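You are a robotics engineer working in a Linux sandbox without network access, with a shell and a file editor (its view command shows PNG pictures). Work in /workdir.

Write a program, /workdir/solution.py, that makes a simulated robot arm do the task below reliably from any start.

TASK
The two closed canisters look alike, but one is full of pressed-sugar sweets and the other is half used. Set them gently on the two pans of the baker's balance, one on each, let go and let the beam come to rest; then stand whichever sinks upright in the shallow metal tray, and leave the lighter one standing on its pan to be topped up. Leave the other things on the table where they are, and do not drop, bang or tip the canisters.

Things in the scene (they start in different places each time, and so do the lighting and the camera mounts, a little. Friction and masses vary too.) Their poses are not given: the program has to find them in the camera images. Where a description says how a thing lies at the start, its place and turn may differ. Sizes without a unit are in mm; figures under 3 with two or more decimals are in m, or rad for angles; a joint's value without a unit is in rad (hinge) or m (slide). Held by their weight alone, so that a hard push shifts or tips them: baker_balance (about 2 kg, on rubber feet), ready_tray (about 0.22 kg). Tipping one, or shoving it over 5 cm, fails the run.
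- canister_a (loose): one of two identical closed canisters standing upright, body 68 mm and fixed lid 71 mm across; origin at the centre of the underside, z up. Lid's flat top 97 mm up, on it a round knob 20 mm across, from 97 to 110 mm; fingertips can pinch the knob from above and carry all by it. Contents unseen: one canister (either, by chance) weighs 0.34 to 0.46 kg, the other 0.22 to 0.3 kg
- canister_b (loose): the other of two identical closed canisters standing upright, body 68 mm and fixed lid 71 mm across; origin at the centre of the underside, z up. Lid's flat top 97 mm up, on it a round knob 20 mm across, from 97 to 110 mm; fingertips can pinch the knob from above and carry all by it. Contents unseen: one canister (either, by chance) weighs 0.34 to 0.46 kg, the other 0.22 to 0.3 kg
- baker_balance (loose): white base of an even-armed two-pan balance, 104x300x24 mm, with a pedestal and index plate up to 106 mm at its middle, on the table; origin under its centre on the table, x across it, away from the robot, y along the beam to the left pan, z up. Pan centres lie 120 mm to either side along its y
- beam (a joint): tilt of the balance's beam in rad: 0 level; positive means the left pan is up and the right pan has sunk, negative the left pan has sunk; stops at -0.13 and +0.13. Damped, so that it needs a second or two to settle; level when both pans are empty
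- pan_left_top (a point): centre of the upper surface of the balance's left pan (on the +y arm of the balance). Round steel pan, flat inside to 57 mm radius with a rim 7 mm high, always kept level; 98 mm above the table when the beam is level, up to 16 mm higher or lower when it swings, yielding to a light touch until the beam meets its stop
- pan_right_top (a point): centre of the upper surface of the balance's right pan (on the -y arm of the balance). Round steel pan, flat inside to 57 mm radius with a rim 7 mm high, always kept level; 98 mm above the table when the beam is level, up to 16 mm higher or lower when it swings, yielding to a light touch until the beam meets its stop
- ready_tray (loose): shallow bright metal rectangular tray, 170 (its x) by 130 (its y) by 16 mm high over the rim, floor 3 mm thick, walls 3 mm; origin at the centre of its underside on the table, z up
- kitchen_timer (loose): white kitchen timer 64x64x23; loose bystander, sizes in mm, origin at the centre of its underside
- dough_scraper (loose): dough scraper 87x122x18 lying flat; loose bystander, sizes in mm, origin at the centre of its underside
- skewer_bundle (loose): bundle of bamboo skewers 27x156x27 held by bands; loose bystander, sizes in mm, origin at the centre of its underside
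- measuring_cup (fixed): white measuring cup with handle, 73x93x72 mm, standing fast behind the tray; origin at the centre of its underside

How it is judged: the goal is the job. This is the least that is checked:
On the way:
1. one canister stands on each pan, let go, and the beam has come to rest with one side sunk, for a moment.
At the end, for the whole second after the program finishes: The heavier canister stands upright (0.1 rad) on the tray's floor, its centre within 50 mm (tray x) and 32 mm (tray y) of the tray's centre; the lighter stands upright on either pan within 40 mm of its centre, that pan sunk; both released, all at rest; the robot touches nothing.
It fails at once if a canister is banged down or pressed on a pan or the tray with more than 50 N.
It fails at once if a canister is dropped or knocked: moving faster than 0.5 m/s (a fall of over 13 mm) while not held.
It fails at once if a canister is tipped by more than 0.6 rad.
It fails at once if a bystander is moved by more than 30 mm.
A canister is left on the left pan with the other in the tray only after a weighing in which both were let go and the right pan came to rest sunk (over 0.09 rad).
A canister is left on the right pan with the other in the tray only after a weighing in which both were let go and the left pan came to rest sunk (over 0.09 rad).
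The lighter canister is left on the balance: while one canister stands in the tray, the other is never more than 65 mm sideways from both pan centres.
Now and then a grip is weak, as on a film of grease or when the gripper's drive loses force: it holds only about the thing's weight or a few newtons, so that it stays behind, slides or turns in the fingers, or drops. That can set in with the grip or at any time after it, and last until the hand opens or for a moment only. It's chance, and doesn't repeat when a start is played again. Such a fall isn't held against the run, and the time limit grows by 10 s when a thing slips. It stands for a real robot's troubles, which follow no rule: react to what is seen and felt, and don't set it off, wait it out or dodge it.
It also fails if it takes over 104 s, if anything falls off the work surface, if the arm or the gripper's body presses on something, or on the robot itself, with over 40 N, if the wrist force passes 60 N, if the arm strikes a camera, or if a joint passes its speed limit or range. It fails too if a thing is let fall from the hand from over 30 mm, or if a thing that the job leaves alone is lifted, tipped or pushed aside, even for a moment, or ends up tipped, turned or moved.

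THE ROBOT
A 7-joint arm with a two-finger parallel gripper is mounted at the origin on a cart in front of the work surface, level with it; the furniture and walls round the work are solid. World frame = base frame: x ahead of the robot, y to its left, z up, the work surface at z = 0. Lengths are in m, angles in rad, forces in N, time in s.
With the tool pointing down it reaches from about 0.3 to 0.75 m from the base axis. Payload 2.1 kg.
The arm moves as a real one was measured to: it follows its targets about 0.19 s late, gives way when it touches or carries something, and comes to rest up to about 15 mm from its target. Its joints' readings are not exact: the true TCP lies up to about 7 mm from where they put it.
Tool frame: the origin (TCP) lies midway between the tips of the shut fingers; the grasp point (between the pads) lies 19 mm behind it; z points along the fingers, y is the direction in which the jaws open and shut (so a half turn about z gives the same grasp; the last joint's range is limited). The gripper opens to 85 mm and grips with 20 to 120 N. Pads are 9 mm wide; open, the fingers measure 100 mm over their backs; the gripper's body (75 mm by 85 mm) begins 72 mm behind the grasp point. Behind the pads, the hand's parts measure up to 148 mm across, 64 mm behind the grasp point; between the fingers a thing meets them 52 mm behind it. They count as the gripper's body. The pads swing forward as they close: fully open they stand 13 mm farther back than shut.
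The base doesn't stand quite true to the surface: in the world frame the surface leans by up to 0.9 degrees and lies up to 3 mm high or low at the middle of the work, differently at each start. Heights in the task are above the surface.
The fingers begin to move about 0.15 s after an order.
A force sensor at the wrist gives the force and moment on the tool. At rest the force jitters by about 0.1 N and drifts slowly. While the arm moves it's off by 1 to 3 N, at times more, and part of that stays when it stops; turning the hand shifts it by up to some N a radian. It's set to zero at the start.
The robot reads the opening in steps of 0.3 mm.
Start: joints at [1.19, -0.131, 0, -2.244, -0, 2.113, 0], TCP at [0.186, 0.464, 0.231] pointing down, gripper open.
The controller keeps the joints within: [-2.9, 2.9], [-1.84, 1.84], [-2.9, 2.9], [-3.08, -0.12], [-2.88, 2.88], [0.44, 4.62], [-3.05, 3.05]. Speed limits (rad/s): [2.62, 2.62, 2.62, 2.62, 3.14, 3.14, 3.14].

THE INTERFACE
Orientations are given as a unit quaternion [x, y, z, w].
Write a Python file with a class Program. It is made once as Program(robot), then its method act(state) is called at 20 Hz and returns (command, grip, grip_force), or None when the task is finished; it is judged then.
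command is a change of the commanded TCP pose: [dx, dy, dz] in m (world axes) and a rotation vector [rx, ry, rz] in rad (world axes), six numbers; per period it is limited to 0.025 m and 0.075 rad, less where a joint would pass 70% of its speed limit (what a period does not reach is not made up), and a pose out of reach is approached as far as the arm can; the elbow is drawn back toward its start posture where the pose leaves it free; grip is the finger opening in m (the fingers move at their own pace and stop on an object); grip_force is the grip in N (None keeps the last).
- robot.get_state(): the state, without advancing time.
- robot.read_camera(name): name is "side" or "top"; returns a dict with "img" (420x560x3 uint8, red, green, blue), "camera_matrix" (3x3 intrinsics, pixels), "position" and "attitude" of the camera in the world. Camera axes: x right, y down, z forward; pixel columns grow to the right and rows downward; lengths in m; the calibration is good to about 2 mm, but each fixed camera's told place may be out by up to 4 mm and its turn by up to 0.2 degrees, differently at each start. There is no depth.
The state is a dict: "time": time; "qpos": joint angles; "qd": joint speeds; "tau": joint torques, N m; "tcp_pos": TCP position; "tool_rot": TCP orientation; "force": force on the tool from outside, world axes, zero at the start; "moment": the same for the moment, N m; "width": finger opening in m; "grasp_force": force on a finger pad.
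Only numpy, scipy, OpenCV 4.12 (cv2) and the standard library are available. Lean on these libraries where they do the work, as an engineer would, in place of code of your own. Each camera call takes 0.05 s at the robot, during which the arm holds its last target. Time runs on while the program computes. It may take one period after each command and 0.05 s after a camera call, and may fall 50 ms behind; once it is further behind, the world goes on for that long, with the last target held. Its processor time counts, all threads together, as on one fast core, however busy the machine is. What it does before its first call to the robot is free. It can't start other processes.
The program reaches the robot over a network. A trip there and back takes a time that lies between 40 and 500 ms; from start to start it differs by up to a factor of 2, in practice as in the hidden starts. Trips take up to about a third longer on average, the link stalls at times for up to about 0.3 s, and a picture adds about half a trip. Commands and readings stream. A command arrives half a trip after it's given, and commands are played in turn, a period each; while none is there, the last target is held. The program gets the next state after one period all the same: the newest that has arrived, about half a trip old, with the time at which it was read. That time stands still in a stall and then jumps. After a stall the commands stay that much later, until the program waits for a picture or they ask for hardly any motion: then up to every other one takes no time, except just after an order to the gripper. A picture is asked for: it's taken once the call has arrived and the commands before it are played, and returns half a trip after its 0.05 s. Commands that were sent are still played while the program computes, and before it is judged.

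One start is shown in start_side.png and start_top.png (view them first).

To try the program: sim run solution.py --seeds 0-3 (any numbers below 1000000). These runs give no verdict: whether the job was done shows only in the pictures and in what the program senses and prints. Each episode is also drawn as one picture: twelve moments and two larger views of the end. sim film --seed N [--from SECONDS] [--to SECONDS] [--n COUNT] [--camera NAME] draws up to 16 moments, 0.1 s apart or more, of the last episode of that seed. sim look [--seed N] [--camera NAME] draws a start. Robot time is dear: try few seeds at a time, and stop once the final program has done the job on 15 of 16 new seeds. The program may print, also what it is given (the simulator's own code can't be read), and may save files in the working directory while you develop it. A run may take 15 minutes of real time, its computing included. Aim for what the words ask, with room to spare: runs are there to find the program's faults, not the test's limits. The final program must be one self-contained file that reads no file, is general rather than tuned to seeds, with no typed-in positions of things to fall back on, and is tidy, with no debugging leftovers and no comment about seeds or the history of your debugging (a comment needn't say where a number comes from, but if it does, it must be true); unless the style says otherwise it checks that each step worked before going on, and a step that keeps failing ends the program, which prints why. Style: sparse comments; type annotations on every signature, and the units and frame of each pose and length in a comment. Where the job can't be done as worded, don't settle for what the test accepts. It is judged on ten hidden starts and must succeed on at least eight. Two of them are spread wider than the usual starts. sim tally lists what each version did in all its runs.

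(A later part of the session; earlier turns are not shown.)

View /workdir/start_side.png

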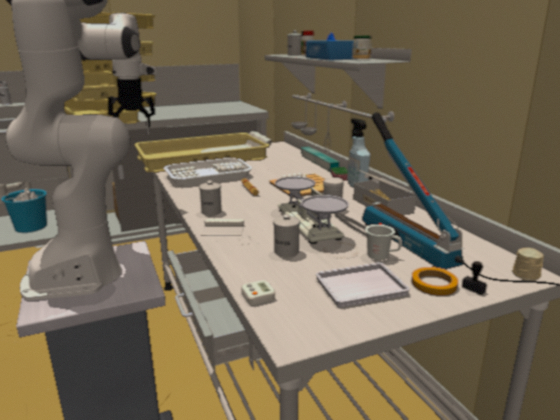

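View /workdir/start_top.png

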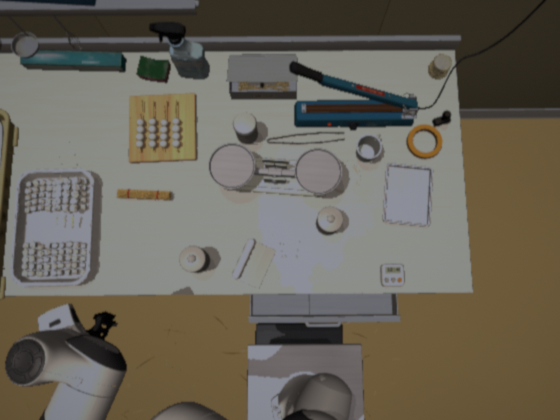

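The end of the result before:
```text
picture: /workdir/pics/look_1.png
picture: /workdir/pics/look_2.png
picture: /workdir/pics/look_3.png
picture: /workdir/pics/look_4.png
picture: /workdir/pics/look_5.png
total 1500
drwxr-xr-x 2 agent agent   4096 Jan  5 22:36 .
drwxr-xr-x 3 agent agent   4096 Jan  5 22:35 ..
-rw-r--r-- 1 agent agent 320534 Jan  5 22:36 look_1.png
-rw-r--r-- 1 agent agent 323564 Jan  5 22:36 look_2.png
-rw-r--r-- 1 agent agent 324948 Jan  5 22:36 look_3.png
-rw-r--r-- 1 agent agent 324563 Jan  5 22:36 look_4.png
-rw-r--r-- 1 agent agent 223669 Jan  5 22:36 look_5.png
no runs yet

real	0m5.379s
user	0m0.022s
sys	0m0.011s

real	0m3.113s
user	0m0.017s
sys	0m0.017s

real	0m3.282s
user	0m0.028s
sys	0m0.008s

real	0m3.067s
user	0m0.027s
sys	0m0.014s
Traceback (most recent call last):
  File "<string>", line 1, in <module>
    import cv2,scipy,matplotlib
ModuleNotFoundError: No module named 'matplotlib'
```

```bash
cd /workdir; mkdir -p data; cat > capture.py <<'E'
import pickle, time, numpy as np
class Program:
    def __init__(s, robot):
        s.r=robot
    def act(s, st):
        d={n:s.r.read_camera(n) for n in ("top","side")}
        d['top2']=s.r.read_camera('top')
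        d['state']=st
        name='data/cap_%d.pkl'%int(d['top']['img'].sum())
        pickle.dump(d,open(name,'wb'))
        print(name, st['time'], s.r.get_state()['time'])
        for n in ("top","side"): print(n,{k:np.round(v,4).tolist() for k,v in d[n].items() if k!='img'})
        print(st)
        return None
E
time sim run capture.py --seeds 0-11 > cap.log; head -40 cap.log; ls data pics
```

```text
seed 0: ran (2.02 s)
  peaks (forces smoothed over 0.04 s; joint_speed as a share of its limit): {'wrist_N': 0.04, 'joint_speed': 0.0}
  printed:
    data/cap_71643316.pkl 0.0 0.6583
    top {'camera_matrix': [[481.5162, 0.0, 286.4888], [0.0, 481.5162, 205.1278], [0.0, 0.0, 1.0]], 'position': [0.2949, 0.0614, 1.396], 'attitude': [0.7055, -0.7031, 0.0606, -0.065]}
    side {'camera_matrix': [[455.4719, 0.0, 274.0731], [0.0, 455.4719, 205.5226], [0.0, 0.0, 1.0]], 'position': [0.0041, -1.0873, 0.5222], 'attitude': [0.7934, -0.1814, 0.1147, -0.5696]}
    {'time': 0.0, 'qpos': array([ 1.18999495e+00, -1.29858812e-01,  9.45571025e-06, -2.24462612e+00,
           -1.17737494e-07,  2.11262024e+00,  9.36018214e-06]), 'qd': array([-0.00157984, -0.00011862, -0.00110922,  0.00018516,  0.00078542,
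            0.0024253 ,  0.00024553]), 'tau': array([ -0.16326558, -26.79724476,  -0.20369925,  23.34115931,
             0.67651944,   2.45377203,   0.10108116]), 'tcp_pos': array([0.1856477 , 0.4637347 , 0.23026579]), 'tool_rot': array([ 8.28149416e-01,  5.60506372e-01, -8.88667668e-04,  6.02278442e-04]), 'force': array([0., 0., 0.]), 'moment': array([-0.00234119, -0.00151437, -0.00352152]), 'grasp_force': 0.0, 'width': 0.08526399999999999}
seed 1: ran (1.87 s)
  peaks (forces smoothed over 0.04 s; joint_speed as a share of its limit): {'wrist_N': 0.06, 'joint_speed': 0.0}
  printed:
    data/cap_68579042.pkl 0.0 0.5333
    top {'camera_matrix': [[481.5162, 0.0, 286.4888], [0.0, 481.5162, 205.1278], [0.0, 0.0, 1.0]], 'position': [0.3141, 0.0628, 1.3928], 'attitude': [-0.6987, 0.7119, -0.0525, 0.0473]}
    side {'camera_matrix': [[455.4719, 0.0, 274.0731], [0.0, 455.4719, 205.5226], [0.0, 0.0, 1.0]], 'position': [0.0284, -1.0773, 0.5588], 'attitude': [0.8079, -0.1779, 0.1086, -0.5513]}
    {'time': 0.0, 'qpos': array([ 1.19000095e+00, -1.29810823e-01,  1.06335078e-06, -2.24460798e+00,
            1.53005818e-06,  2.11263308e+00, -2.58071851e-06]), 'qd': array([-0.0012403 , -0.00021808,  0.00130413,  0.00096445,  0.00077713,
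            0.00076826,  0.00059735]), 'tau': array([ -0.37045497, -26.37606533,  -0.41388644,  23.53198878,
             0.74367361,   2.5103804 ,   0.09946213]), 'tcp_pos': array([0.18565083, 0.4637406 , 0.23025125]), 'tool_rot': array([ 8.28146951e-01,  5.60509998e-01, -8.96415653e-04,  6.06005218e-04]), 'force': array([0., 0., 0.]), 'moment': array([ 0.00347507, -0.00795081,  0.00235233]), 'grasp_force': 0.0, 'width': 0.08526399999999999}
seed 2: ran (2.05 s)
  peaks (forces smoothed over 0.04 s; joint_speed as a share of its limit): {'wrist_N': 0.03, 'joint_speed': 0.0}
  printed:
    data/cap_70683873.pkl 0.0 0.6833
    top {'camera_matrix': [[481.5162, 0.0, 286.4888], [0.0, 481.5162, 205.1278], [0.0, 0.0, 1.0]], 'position': [0.2776, 0.0403, 1.4156], 'attitude': [-0.6936, 0.715, -0.0565, 0.0672]}
    side {'camera_matrix': [[455.4719, 0.0, 274.0731], [0.0, 455.4719, 205.5226], [0.0, 0.0, 1.0]], 'position': [0.0246, -1.0896, 0.5328], 'attitude': [0.7936, -0.1739, 0.1126, -0.5721]}
    {'time': 0.0, 'qpos': array([ 1.19000914e+00, -1.29863375e-01,  5.00348552e-06, -2.24463216e+00,
           -4.97211209e-06,  2.11263995e+00,  1.54320714e-06]), 'qd': array([ 9.76349571e-04,  3.89927701e-04,  8.26212546e-04, -1.37272094e-03,
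            4.80003947e-04,  3.08878068e-04,  6.93063361e-05]), 'tau': array([-1.11617811e-01, -2.68700109e+01, -2.18645901e-01,  2.33160083e+01,
            6.96478712e-01,  2.45228800e+00,  2.13064768e-02]), 'tcp_pos': array([0.18564547, 0.46373966, 0.23026701]), 'tool_rot': array([ 8.28143792e-01,  5.60514699e-01, -8.80114269e-04,  5.98651855e-04]), 'force': array([0., 0., 0.]), 'moment': array([ 0.00087519,  0.0045659 , -0.00248676]), 'grasp_force': 0.0, 'width': 0.08526399999999999}
seed 3: ran (1.96 s)
  peaks (forces smoothed over 0.04 s; joint_speed as a share of its limit): {'wrist_N': 0.06, 'joint_speed': 0.0}
  printed:
    data/cap_69916004.pkl 0.0 0.6
    top {'camera_matrix': [[481.5162, 0.0, 286.4888], [0.0, 481.5162, 205.1278], [0.0, 0.0, 1.0]], 'position': [0.2758, 0.0484, 1.4064], 'attitude': [-0.6997, 0.709, -0.0588, 0.0653]}
    side {'camera_matrix': [[455.4719, 0.0, 274.0731], [0.0, 455.4719, 205.5226], [0.0, 0.0, 1.0]], 'position': [-0.0043, -1.0897, 0.5279], 'attitude': [0.8021, -0.1574, 0.1344, -0.5602]}
    {'time': 0.0, 'qpos': array([ 1.19000345e+00, -1.29860058e-01, -1.01439799e-06, -2.24463058e+00,
            9.69800198e-06,  2.11263102e+00,  3.55389838e-06]), 'qd': array([ 3.29659323e-05,  9.63734358e-04, -1.55262958e-04, -1.14721245e-03,
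            9.61123443e-05, -9.03611343e-04,  4.10942368e-04]), 'tau': array([  0.32170309, -26.80798681,   0.22170339,  23.25639708,
             0.70197797,   2.49664608,   0.1149971 ]), 'tcp_pos': array([0.18564707, 0.4637365 , 0.2302653 ]), 'tool_rot': array([ 8.28149740e-01,  5.60505900e-01, -8.88277589e-04,  5.96116665e-04]), 'force': array([0., 0., 0.]), 'moment': array([-0.00231281, -0.00321523, -0.00491664]), 'grasp_force': 0.0, 'width': 0.08526399999999999}
data:
cap_60903223.pkl
cap_61903968.pkl
cap_67513566.pkl
cap_68489371.pkl
cap_68579042.pkl
cap_69269769.pkl
cap_69916004.pkl
cap_70211196.pkl
cap_70683873.pkl
cap_71512484.pkl
cap_71643316.pkl
cap_74050763.pkl

pics:
look_1.png
look_2.png
look_3.png
look_4.png
look_5.png

real	0m19.195s
user	0m0.033s
sys	0m0.003s
```

```bash
cd /workdir; i=0; for f in $(grep -o 'data/cap_[0-9]*.pkl' cap.log); do mv $f data/s$i.pkl; i=$((i+1)); done
cat > mont.py <<'E'
import pickle,cv2,numpy as np
D=[pickle.load(open(f'data/s{i}.pkl','rb')) for i in range(12)]
for n,(x0,x1,y0,y1) in dict(top=(100,480,70,320),side=(140,470,140,340)).items():
  for k in range(2):
    ims=[cv2.resize(d[n]['img'][y0:y1,x0:x1,::-1],None,fx=2.5,fy=2.5,interpolation=cv2.INTER_CUBIC) for d in D[k*6:k*6+6]]
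    cv2.imwrite(f'pics/m_{n}{k}.png',np.vstack([np.hstack(ims[i:i+2]) for i in (0,2,4)]))
print(np.std(D[0]['top']['img'].astype(float)-D[0]['top2']['img']))
E
python3 mont.py
```

View /workdir/pics/m_top0.png

View /workdir/pics/m_top1.png

View /workdir/pics/m_side0.png

View /workdir/pics/m_side1.png

```text
0.5949832203961615
```

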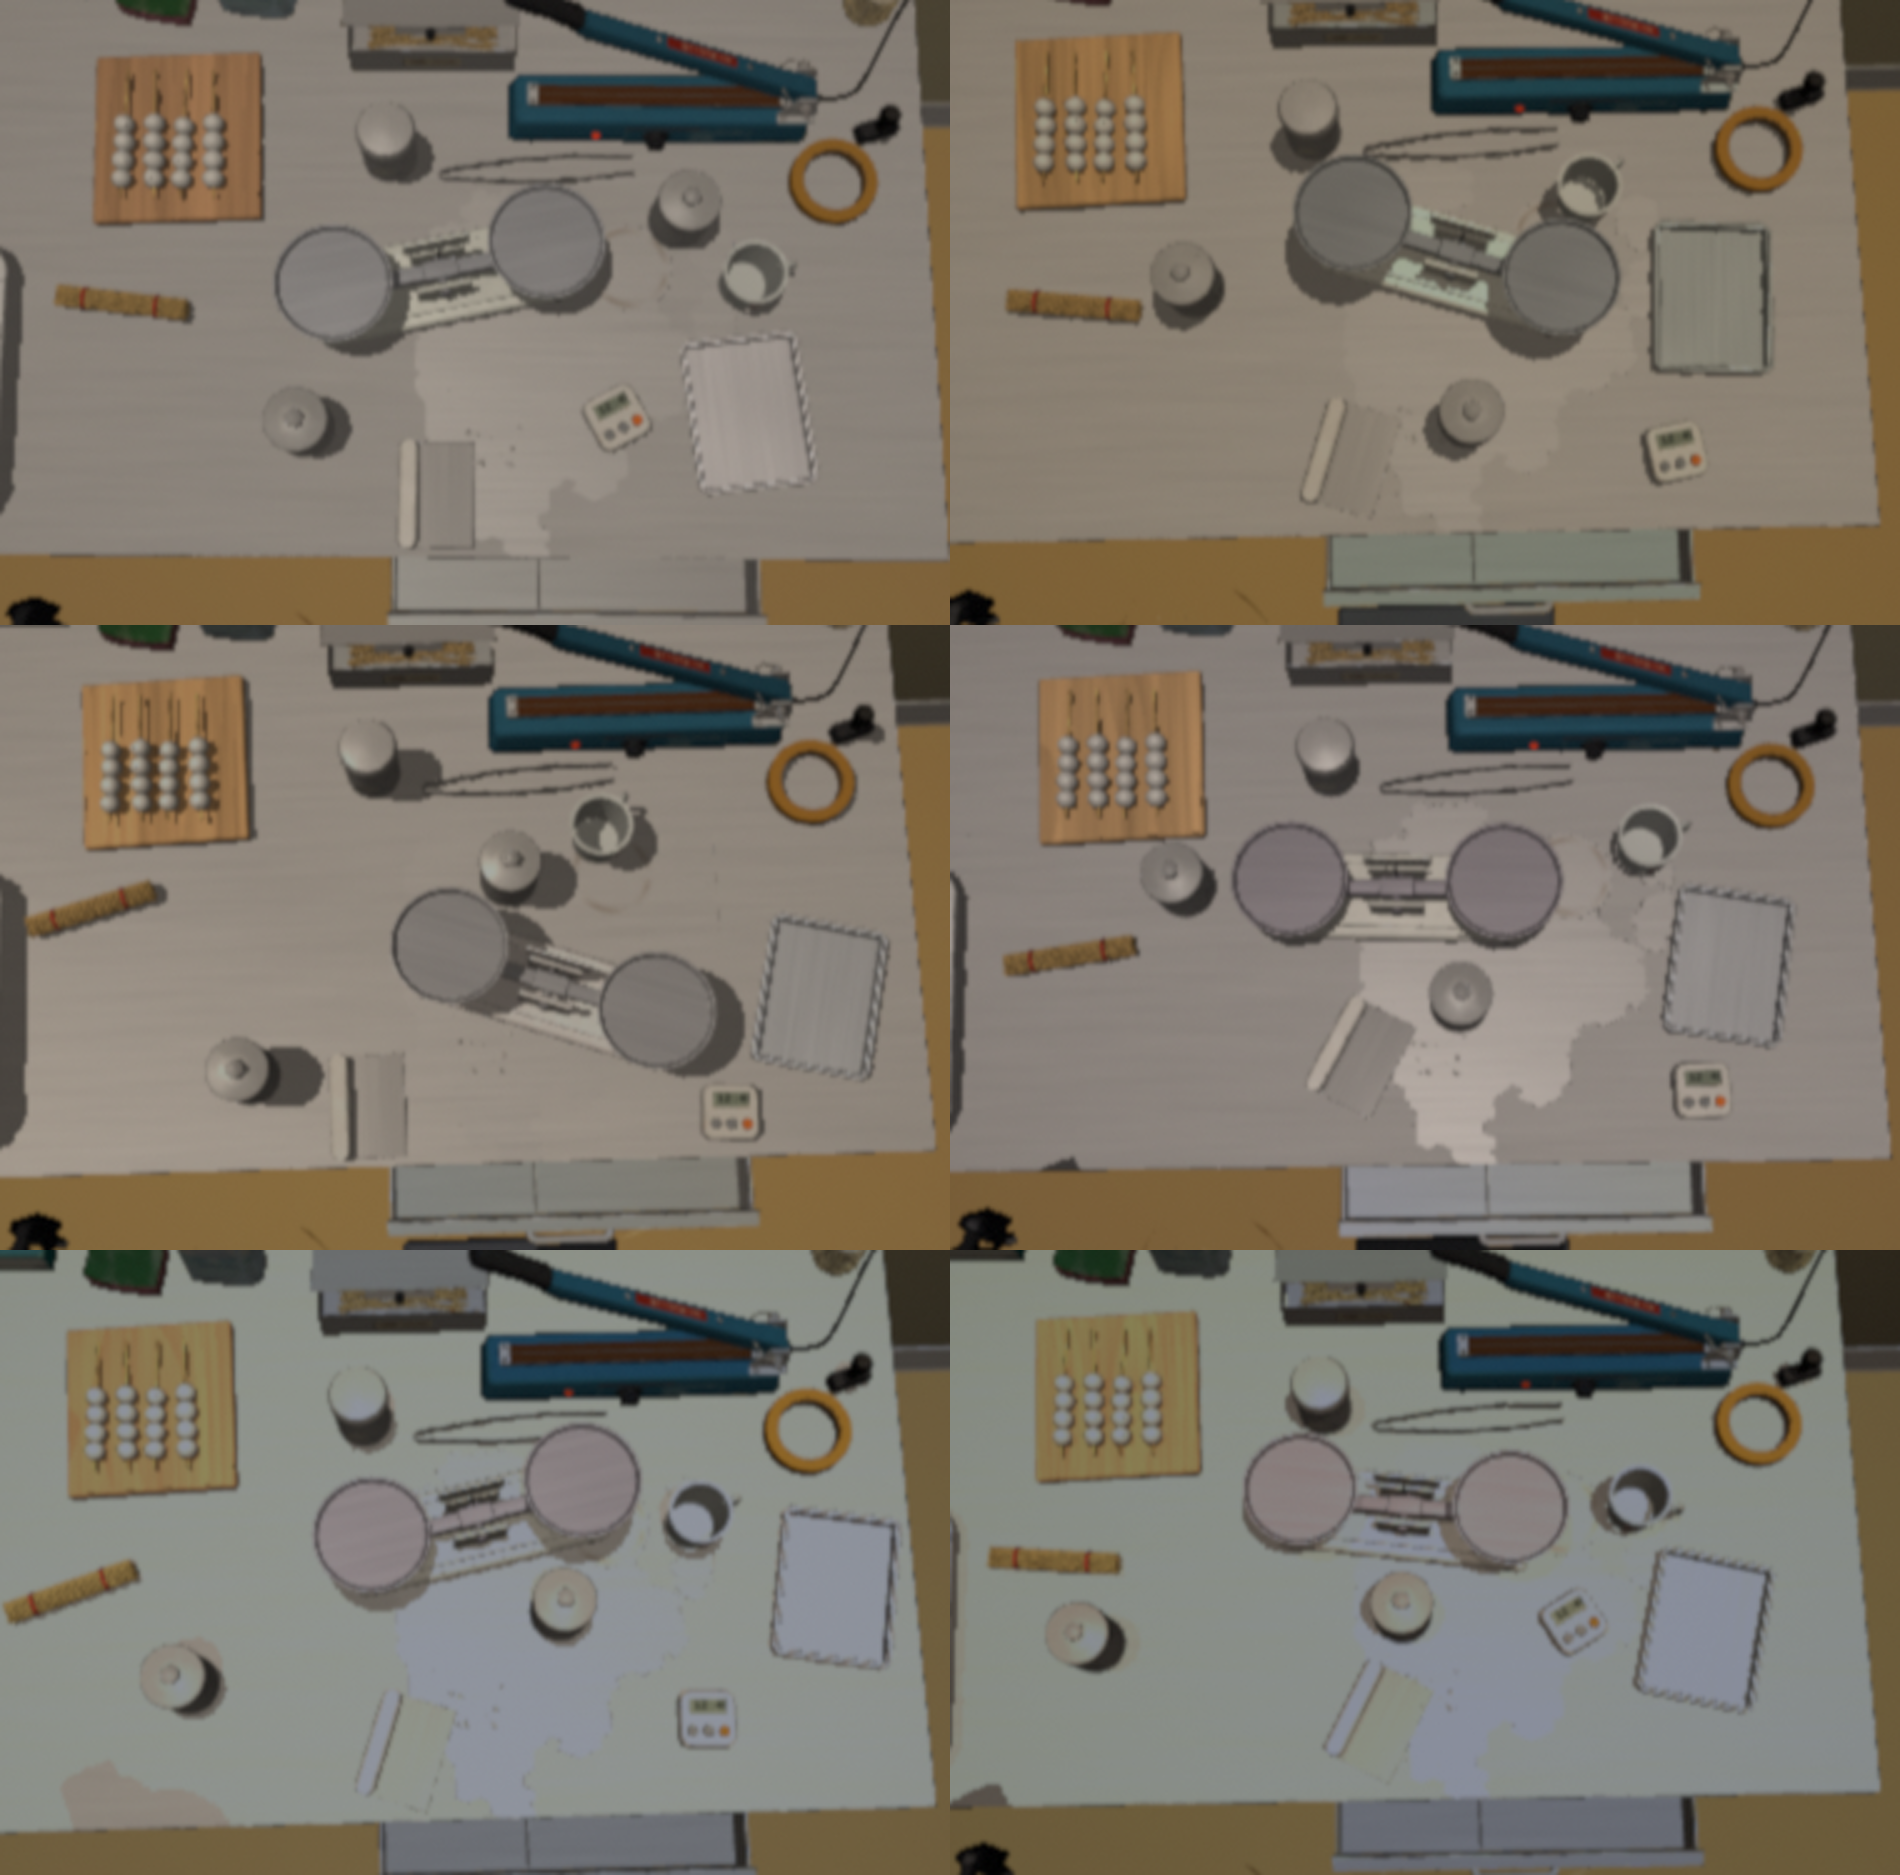

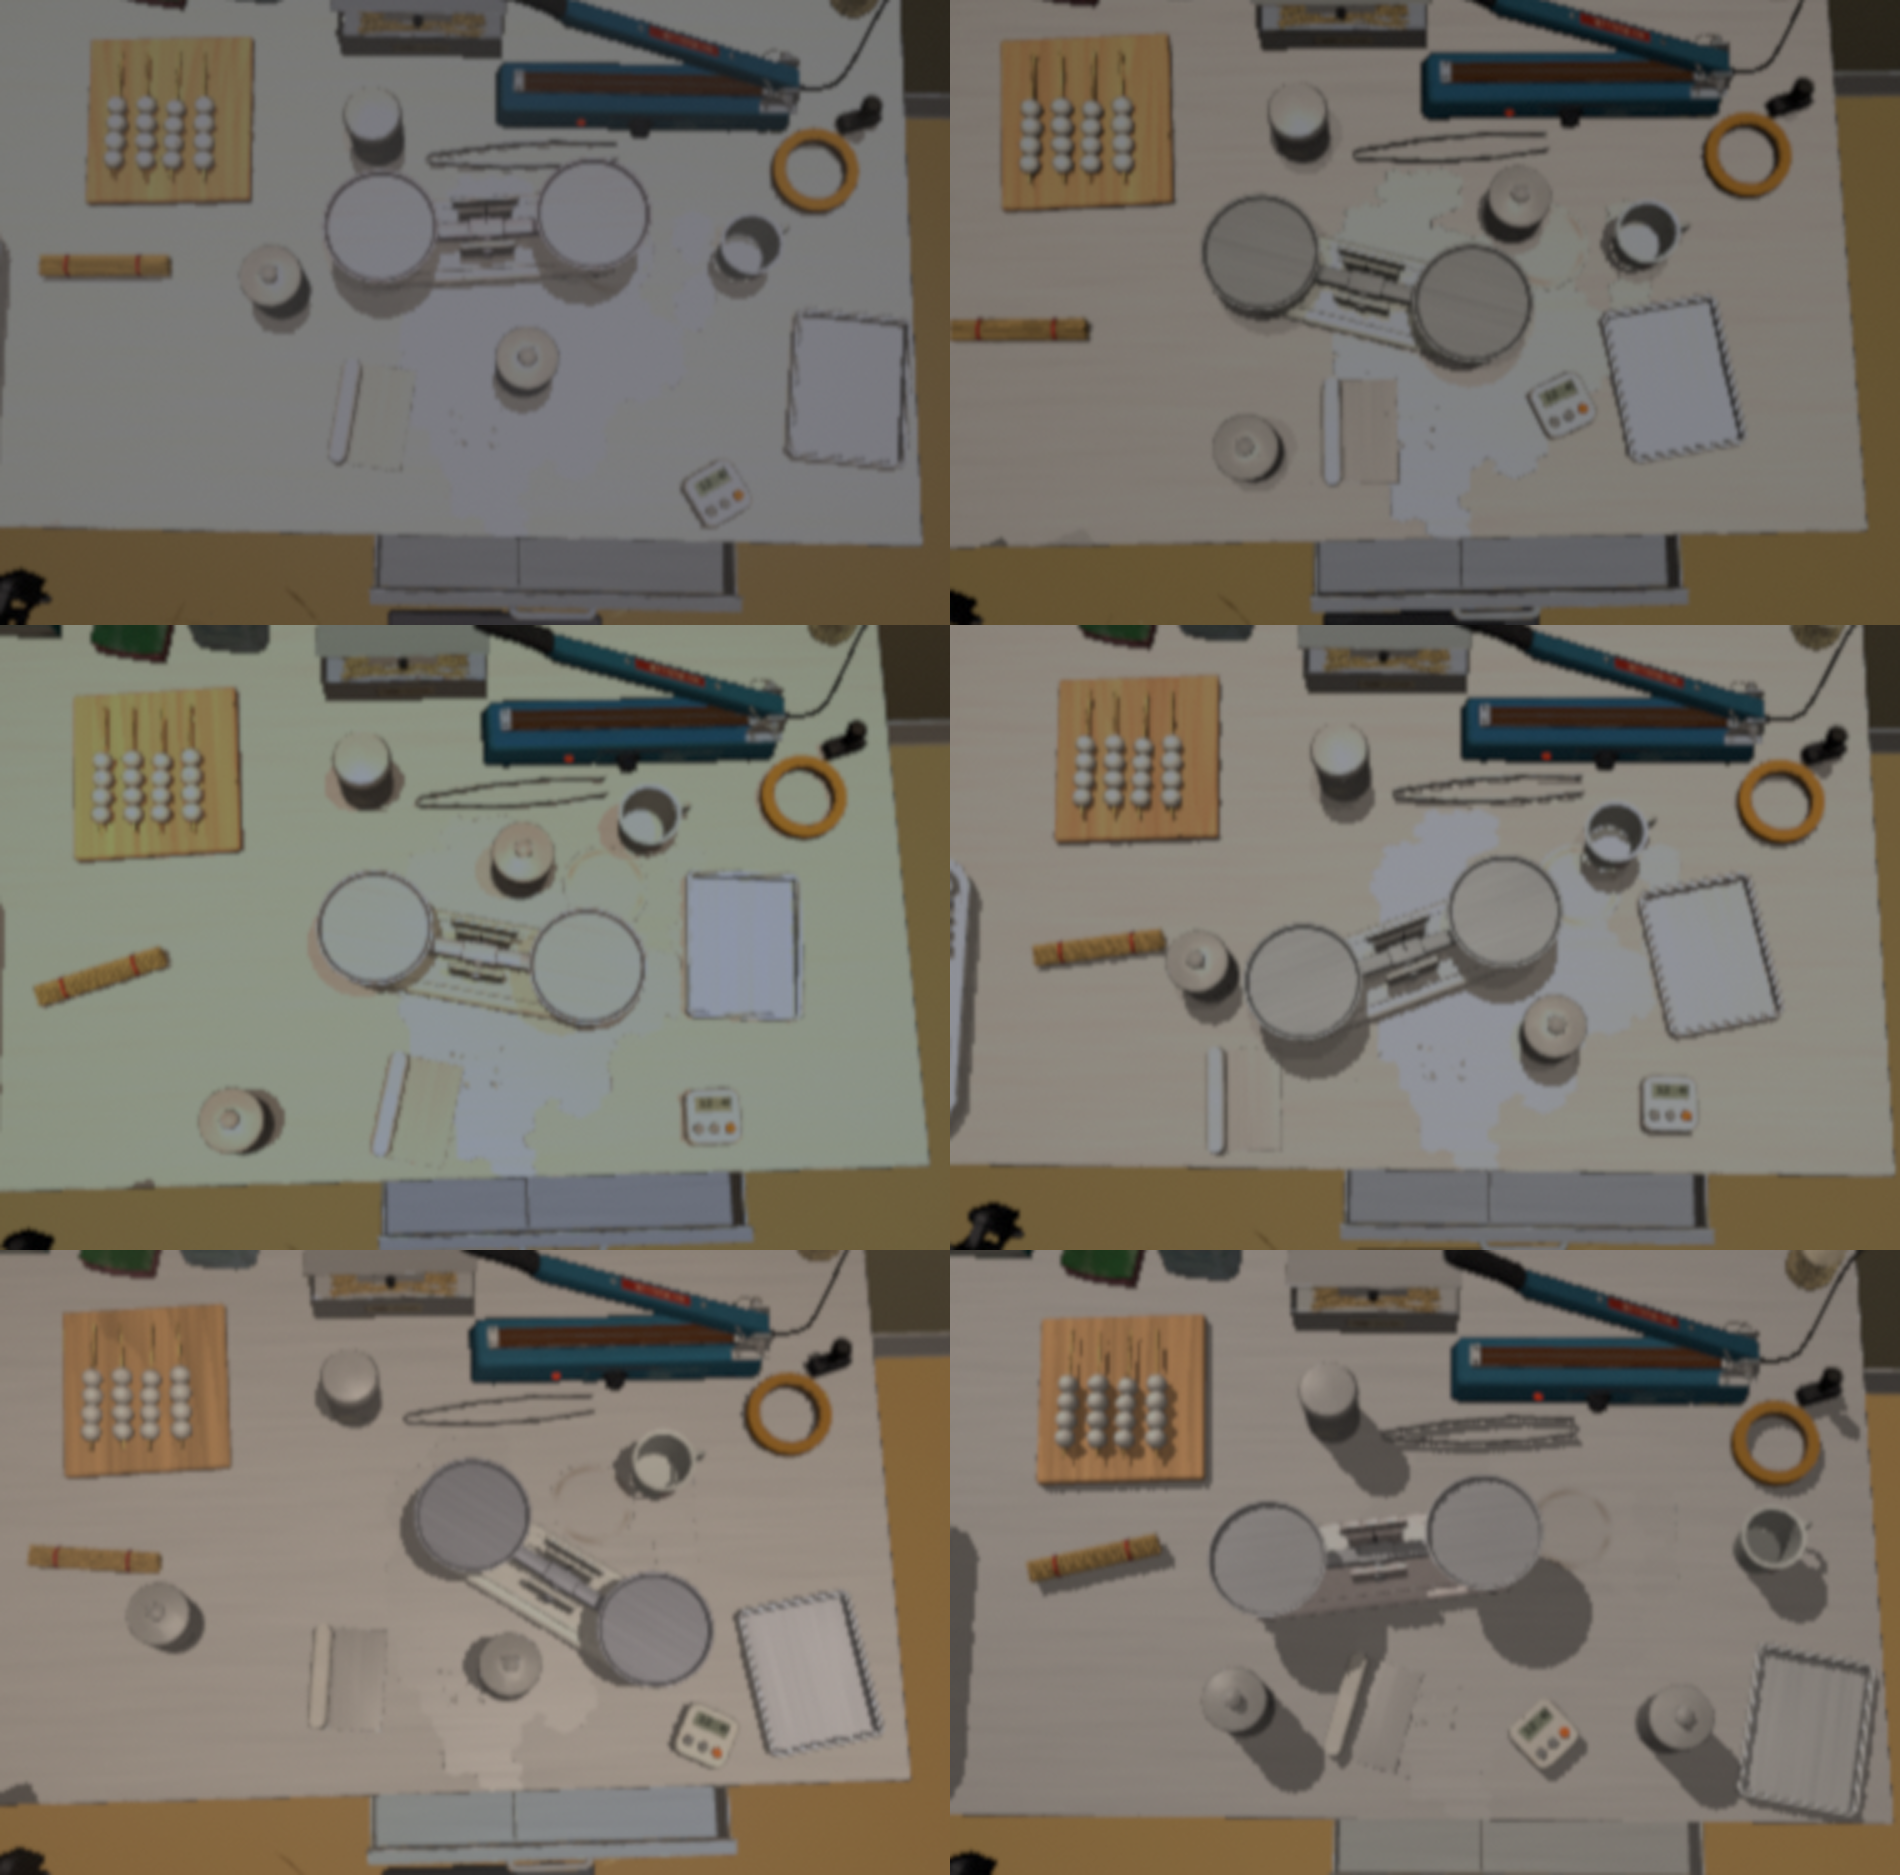

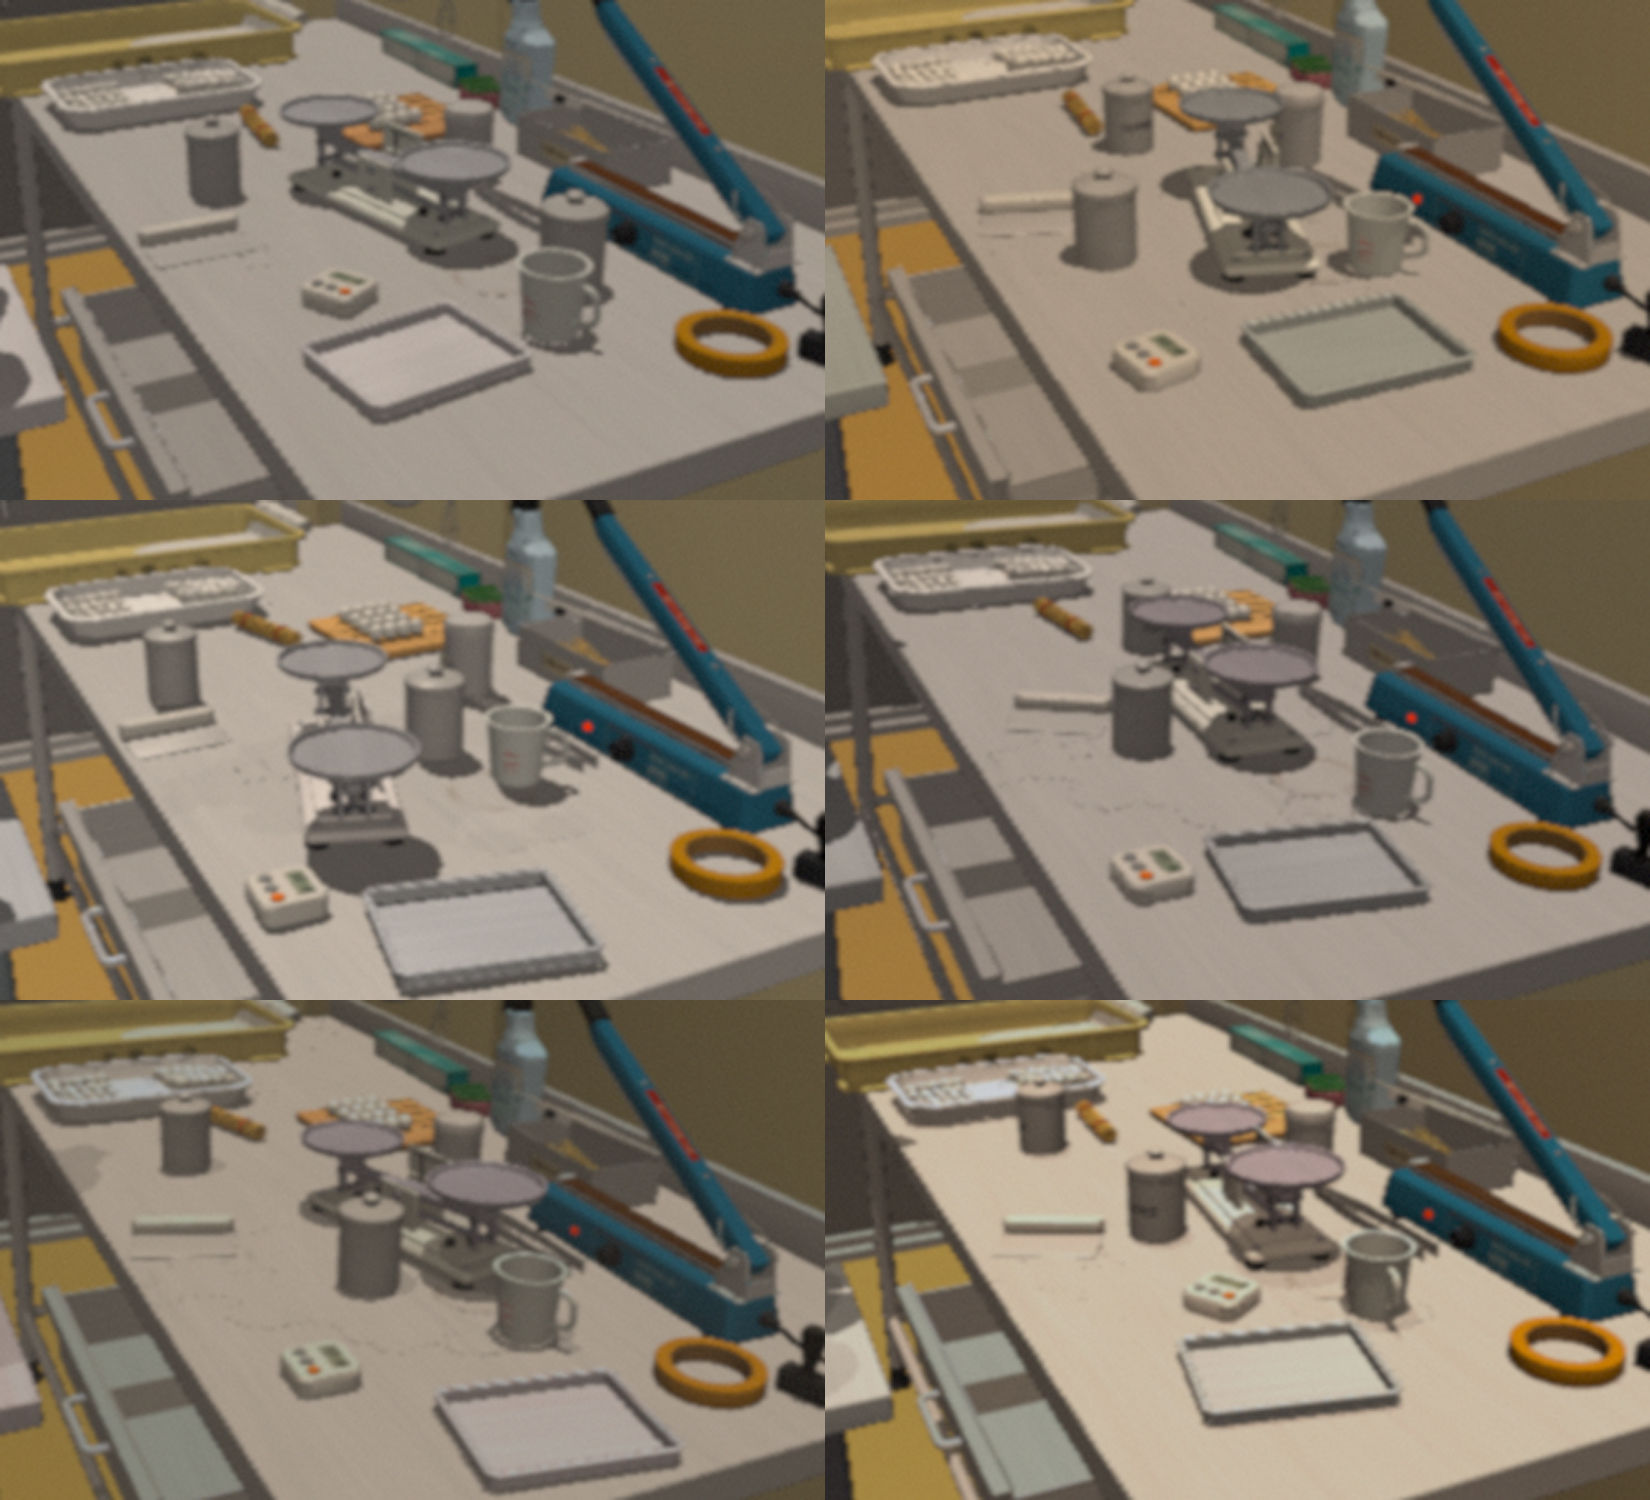

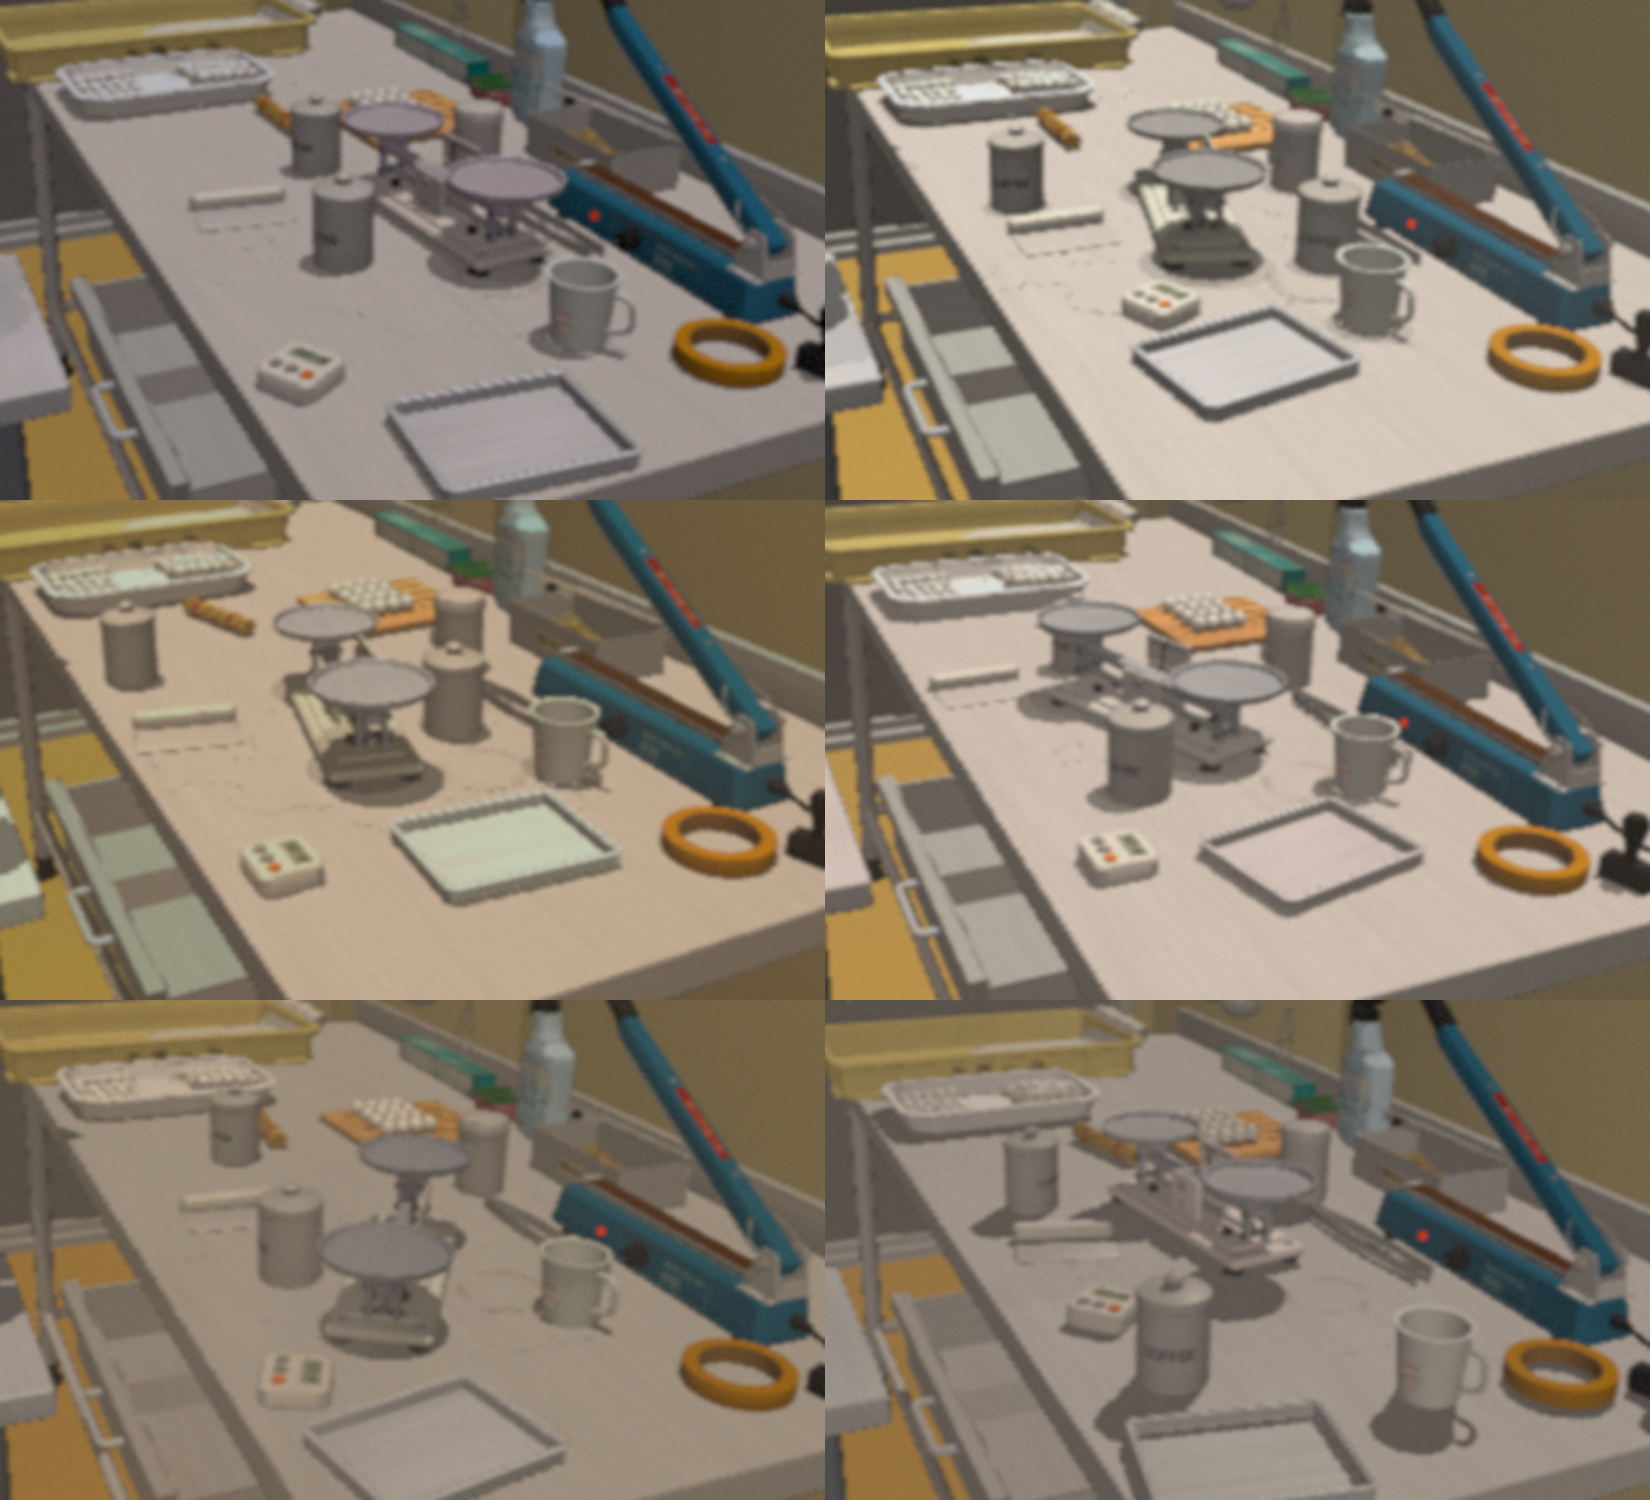

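```bash
cd /workdir; cat > vis.py <<'E'
import cv2, numpy as np
from scipy.spatial.transform import Rotation
from scipy import ndimage, optimize
class View:
    def __init__(s,shot):
        s.img=shot['img'];s.K=np.array(shot['camera_matrix']);s.p=np.array(shot['position']);s.R=Rotation.from_quat(shot['attitude']).as_matrix()
    def project(s,P):
        c=(P-s.p)@s.R@s.K.T
        return c[...,:2]/c[...,2:]
    def rect(s,z,step=.002,x=(.2,.85),y=(-.6,.6)):
        X,Y=np.meshgrid(np.arange(x[1],x[0],-step),np.arange(y[1],y[0],-step),indexing='ij')
        P=np.dstack([X,Y,X*0+z]);uv=s.project(P).astype('f4')
        return cv2.remap(s.img.astype('f4'),uv,None,cv2.INTER_CUBIC),P
def orient(im,eps):
    L=np.log(np.maximum(im,0)+10)
    gx=cv2.Sobel(L,-1,1,0)/8;gy=cv2.Sobel(L,-1,0,1)/8
    a=(gx*gx).mean(2);b=(gy*gy).mean(2);c=(gx*gy).mean(2)
    return (a-b)/(a+b+eps**2),2*c/(a+b+eps**2)
def ring(F,r):
    n=int(r)+4;y,x=np.mgrid[-n:n+1,-n:n+1];w=np.exp(-.5*((np.hypot(x,y)-r)/.7)**2);w/=w.sum();t=2*np.arctan2(y,x)
    return cv2.filter2D(F[0],-1,w*np.cos(t))+cv2.filter2D(F[1],-1,w*np.sin(t))
def peaks(S,n,d):
    m=(S==ndimage.maximum_filter(S,d));ij=np.argwhere(m);return ij[np.argsort(-S[m])[:n]]
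if __name__=='__main__':
  import pickle
  rows=[]
  for i in range(12):
    d=pickle.load(open(f'data/s{i}.pkl','rb'));v=View(d['top']);sv=View(d['side'])
    im,P=v.rect(.095);F=orient(im,.008);A=ring(F,17.5)
    im2,_=v.rect(.105);F2=orient(im2,.008);B=ring(F2,5);C=ring(F2,30.5)
    print(i,[(P[a,b,:2].round(3).tolist(),round(float(A[a,b]),2),round(float(B[a,b]),2)) for a,b in peaks(A+B,4,25)])
    print('   pans',[(P[a,b,:2].round(3).tolist(),round(float(C[a,b]),2)) for a,b in peaks(C,4,25)])
    r=[]
    for a,b in peaks(A+B,2,25):
      for w,dz in((v,0),(sv,-.04)):
        u=w.project(P[a,b]+[0,0,dz]);c=cv2.getRectSubPix(w.img,(56,56),tuple(np.round(u)+.5))
        r.append(cv2.resize(cv2.normalize(c,None,0,255,cv2.NORM_MINMAX),None,fx=4,fy=4,interpolation=cv2.INTER_CUBIC))
    rows.append(np.hstack(r))
  cv2.imwrite('pics/z.png',np.vstack([np.hstack(rows[i:i+2]) for i in range(0,12,2)])[...,::-1])
E
python3 vis.py
```

View /workdir/pics/z.png

```text
0 [([0.44, 0.254], 0.57, 0.68), ([0.69, -0.182], 0.77, 0.48), ([0.712, -0.342], 0.96, 0.02), ([0.77, -0.398], 0.25, 0.66)]
   pans [([0.586, 0.22], 0.9), ([0.634, -0.02], 0.84), ([0.85, -0.498], 0.39), ([0.718, 0.43], 0.35)]
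1 [([0.576, 0.31], 0.77, 0.57), ([0.42, -0.006], 0.82, 0.45), ([0.71, -0.336], 0.93, 0.17), ([0.362, -0.224], 0.49, 0.45)]
   pans [([0.642, 0.118], 0.82), ([0.56, -0.11], 0.82), ([0.598, 0.134], 0.48), ([0.636, -0.006], 0.44)]
2 [([0.402, 0.31], 0.58, 0.63), ([0.712, -0.34], 0.96, 0.05), ([0.77, -0.398], 0.33, 0.6), ([0.328, -0.224], 0.6, 0.33)]
   pans [([0.53, 0.08], 0.85), ([0.456, -0.152], 0.82), ([0.438, -0.184], 0.55), ([0.622, -0.018], 0.43)]
3 [([0.476, 0.012], 0.88, 0.65), ([0.742, 0.156], 0.65, 0.68), ([0.598, 0.322], 0.52, 0.75), ([0.712, -0.348], 0.92, 0.07)]
   pans [([0.602, -0.042], 0.89), ([0.61, 0.2], 0.86), ([0.638, 0.078], 0.41), ([0.778, 0.076], 0.38)]
4 [([0.522, -0.058], 0.78, 0.57), ([0.452, 0.368], 0.74, 0.53), ([0.608, -0.206], 0.72, 0.25), ([0.706, -0.34], 0.96, 0.0)]
   pans [([0.602, 0.154], 0.9), ([0.656, -0.084], 0.88), ([0.644, 0.038], 0.43), ([0.85, -0.496], 0.42)]
5 [([0.506, 0.074], 0.79, 0.68), ([0.476, 0.436], 0.8, 0.52), ([0.742, 0.158], 0.56, 0.46), ([0.614, -0.196], 0.67, 0.32)]
   pans [([0.608, -0.056], 0.88), ([0.64, 0.186], 0.83), ([0.85, -0.496], 0.43), ([0.774, 0.076], 0.38)]
6 [([0.488, -0.018], 0.76, 0.69), ([0.576, 0.274], 0.76, 0.52), ([0.718, -0.346], 0.88, 0.14), ([0.728, 0.356], 0.14, 0.68)]
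   pans [([0.656, -0.092], 0.86), ([0.632, 0.154], 0.85), ([0.59, 0.144], 0.48), ([0.66, 0.034], 0.42)]
7 [([0.392, 0.22], 0.71, 0.83), ([0.666, -0.082], 0.78, 0.56), ([0.746, 0.162], 0.65, 0.45), ([0.718, -0.342], 0.82, 0.17)]
   pans [([0.606, 0.208], 0.91), ([0.548, -0.028], 0.91), ([0.71, 0.43], 0.41), ([0.654, -0.056], 0.4)]
8 [([0.358, 0.31], 0.75, 0.7), ([0.628, -0.014], 0.59, 0.59), ([0.71, -0.346], 0.87, 0.13), ([0.742, 0.16], 0.56, 0.43)]
   pans [([0.568, 0.154], 0.9), ([0.518, -0.086], 0.87), ([0.85, -0.498], 0.4), ([0.554, -0.252], 0.38)]
9 [([0.452, -0.08], 0.79, 0.68), ([0.52, 0.32], 0.65, 0.62), ([0.72, -0.34], 0.86, 0.25), ([0.652, -0.136], 0.51, 0.42)]
   pans [([0.584, -0.022], 0.92), ([0.502, 0.2], 0.91), ([0.452, 0.186], 0.51), ([0.85, -0.496], 0.43)]
10 [([0.484, 0.362], 0.59, 0.72), ([0.43, -0.008], 0.81, 0.47), ([0.744, 0.158], 0.5, 0.51), ([0.71, -0.338], 0.94, 0.05)]
   pans [([0.466, -0.172], 0.89), ([0.6, 0.026], 0.87), ([0.85, -0.496], 0.42), ([0.714, 0.388], 0.38)]
11 [([0.702, -0.34], 0.96, 0.23), ([0.4, 0.248], 0.4, 0.78), ([0.396, -0.22], 0.67, 0.28), ([0.362, -0.084], 0.55, 0.39)]
   pans [([0.554, 0.224], 0.85), ([0.59, -0.016], 0.81), ([0.502, -0.068], 0.68), ([0.694, -0.348], 0.54)]
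```

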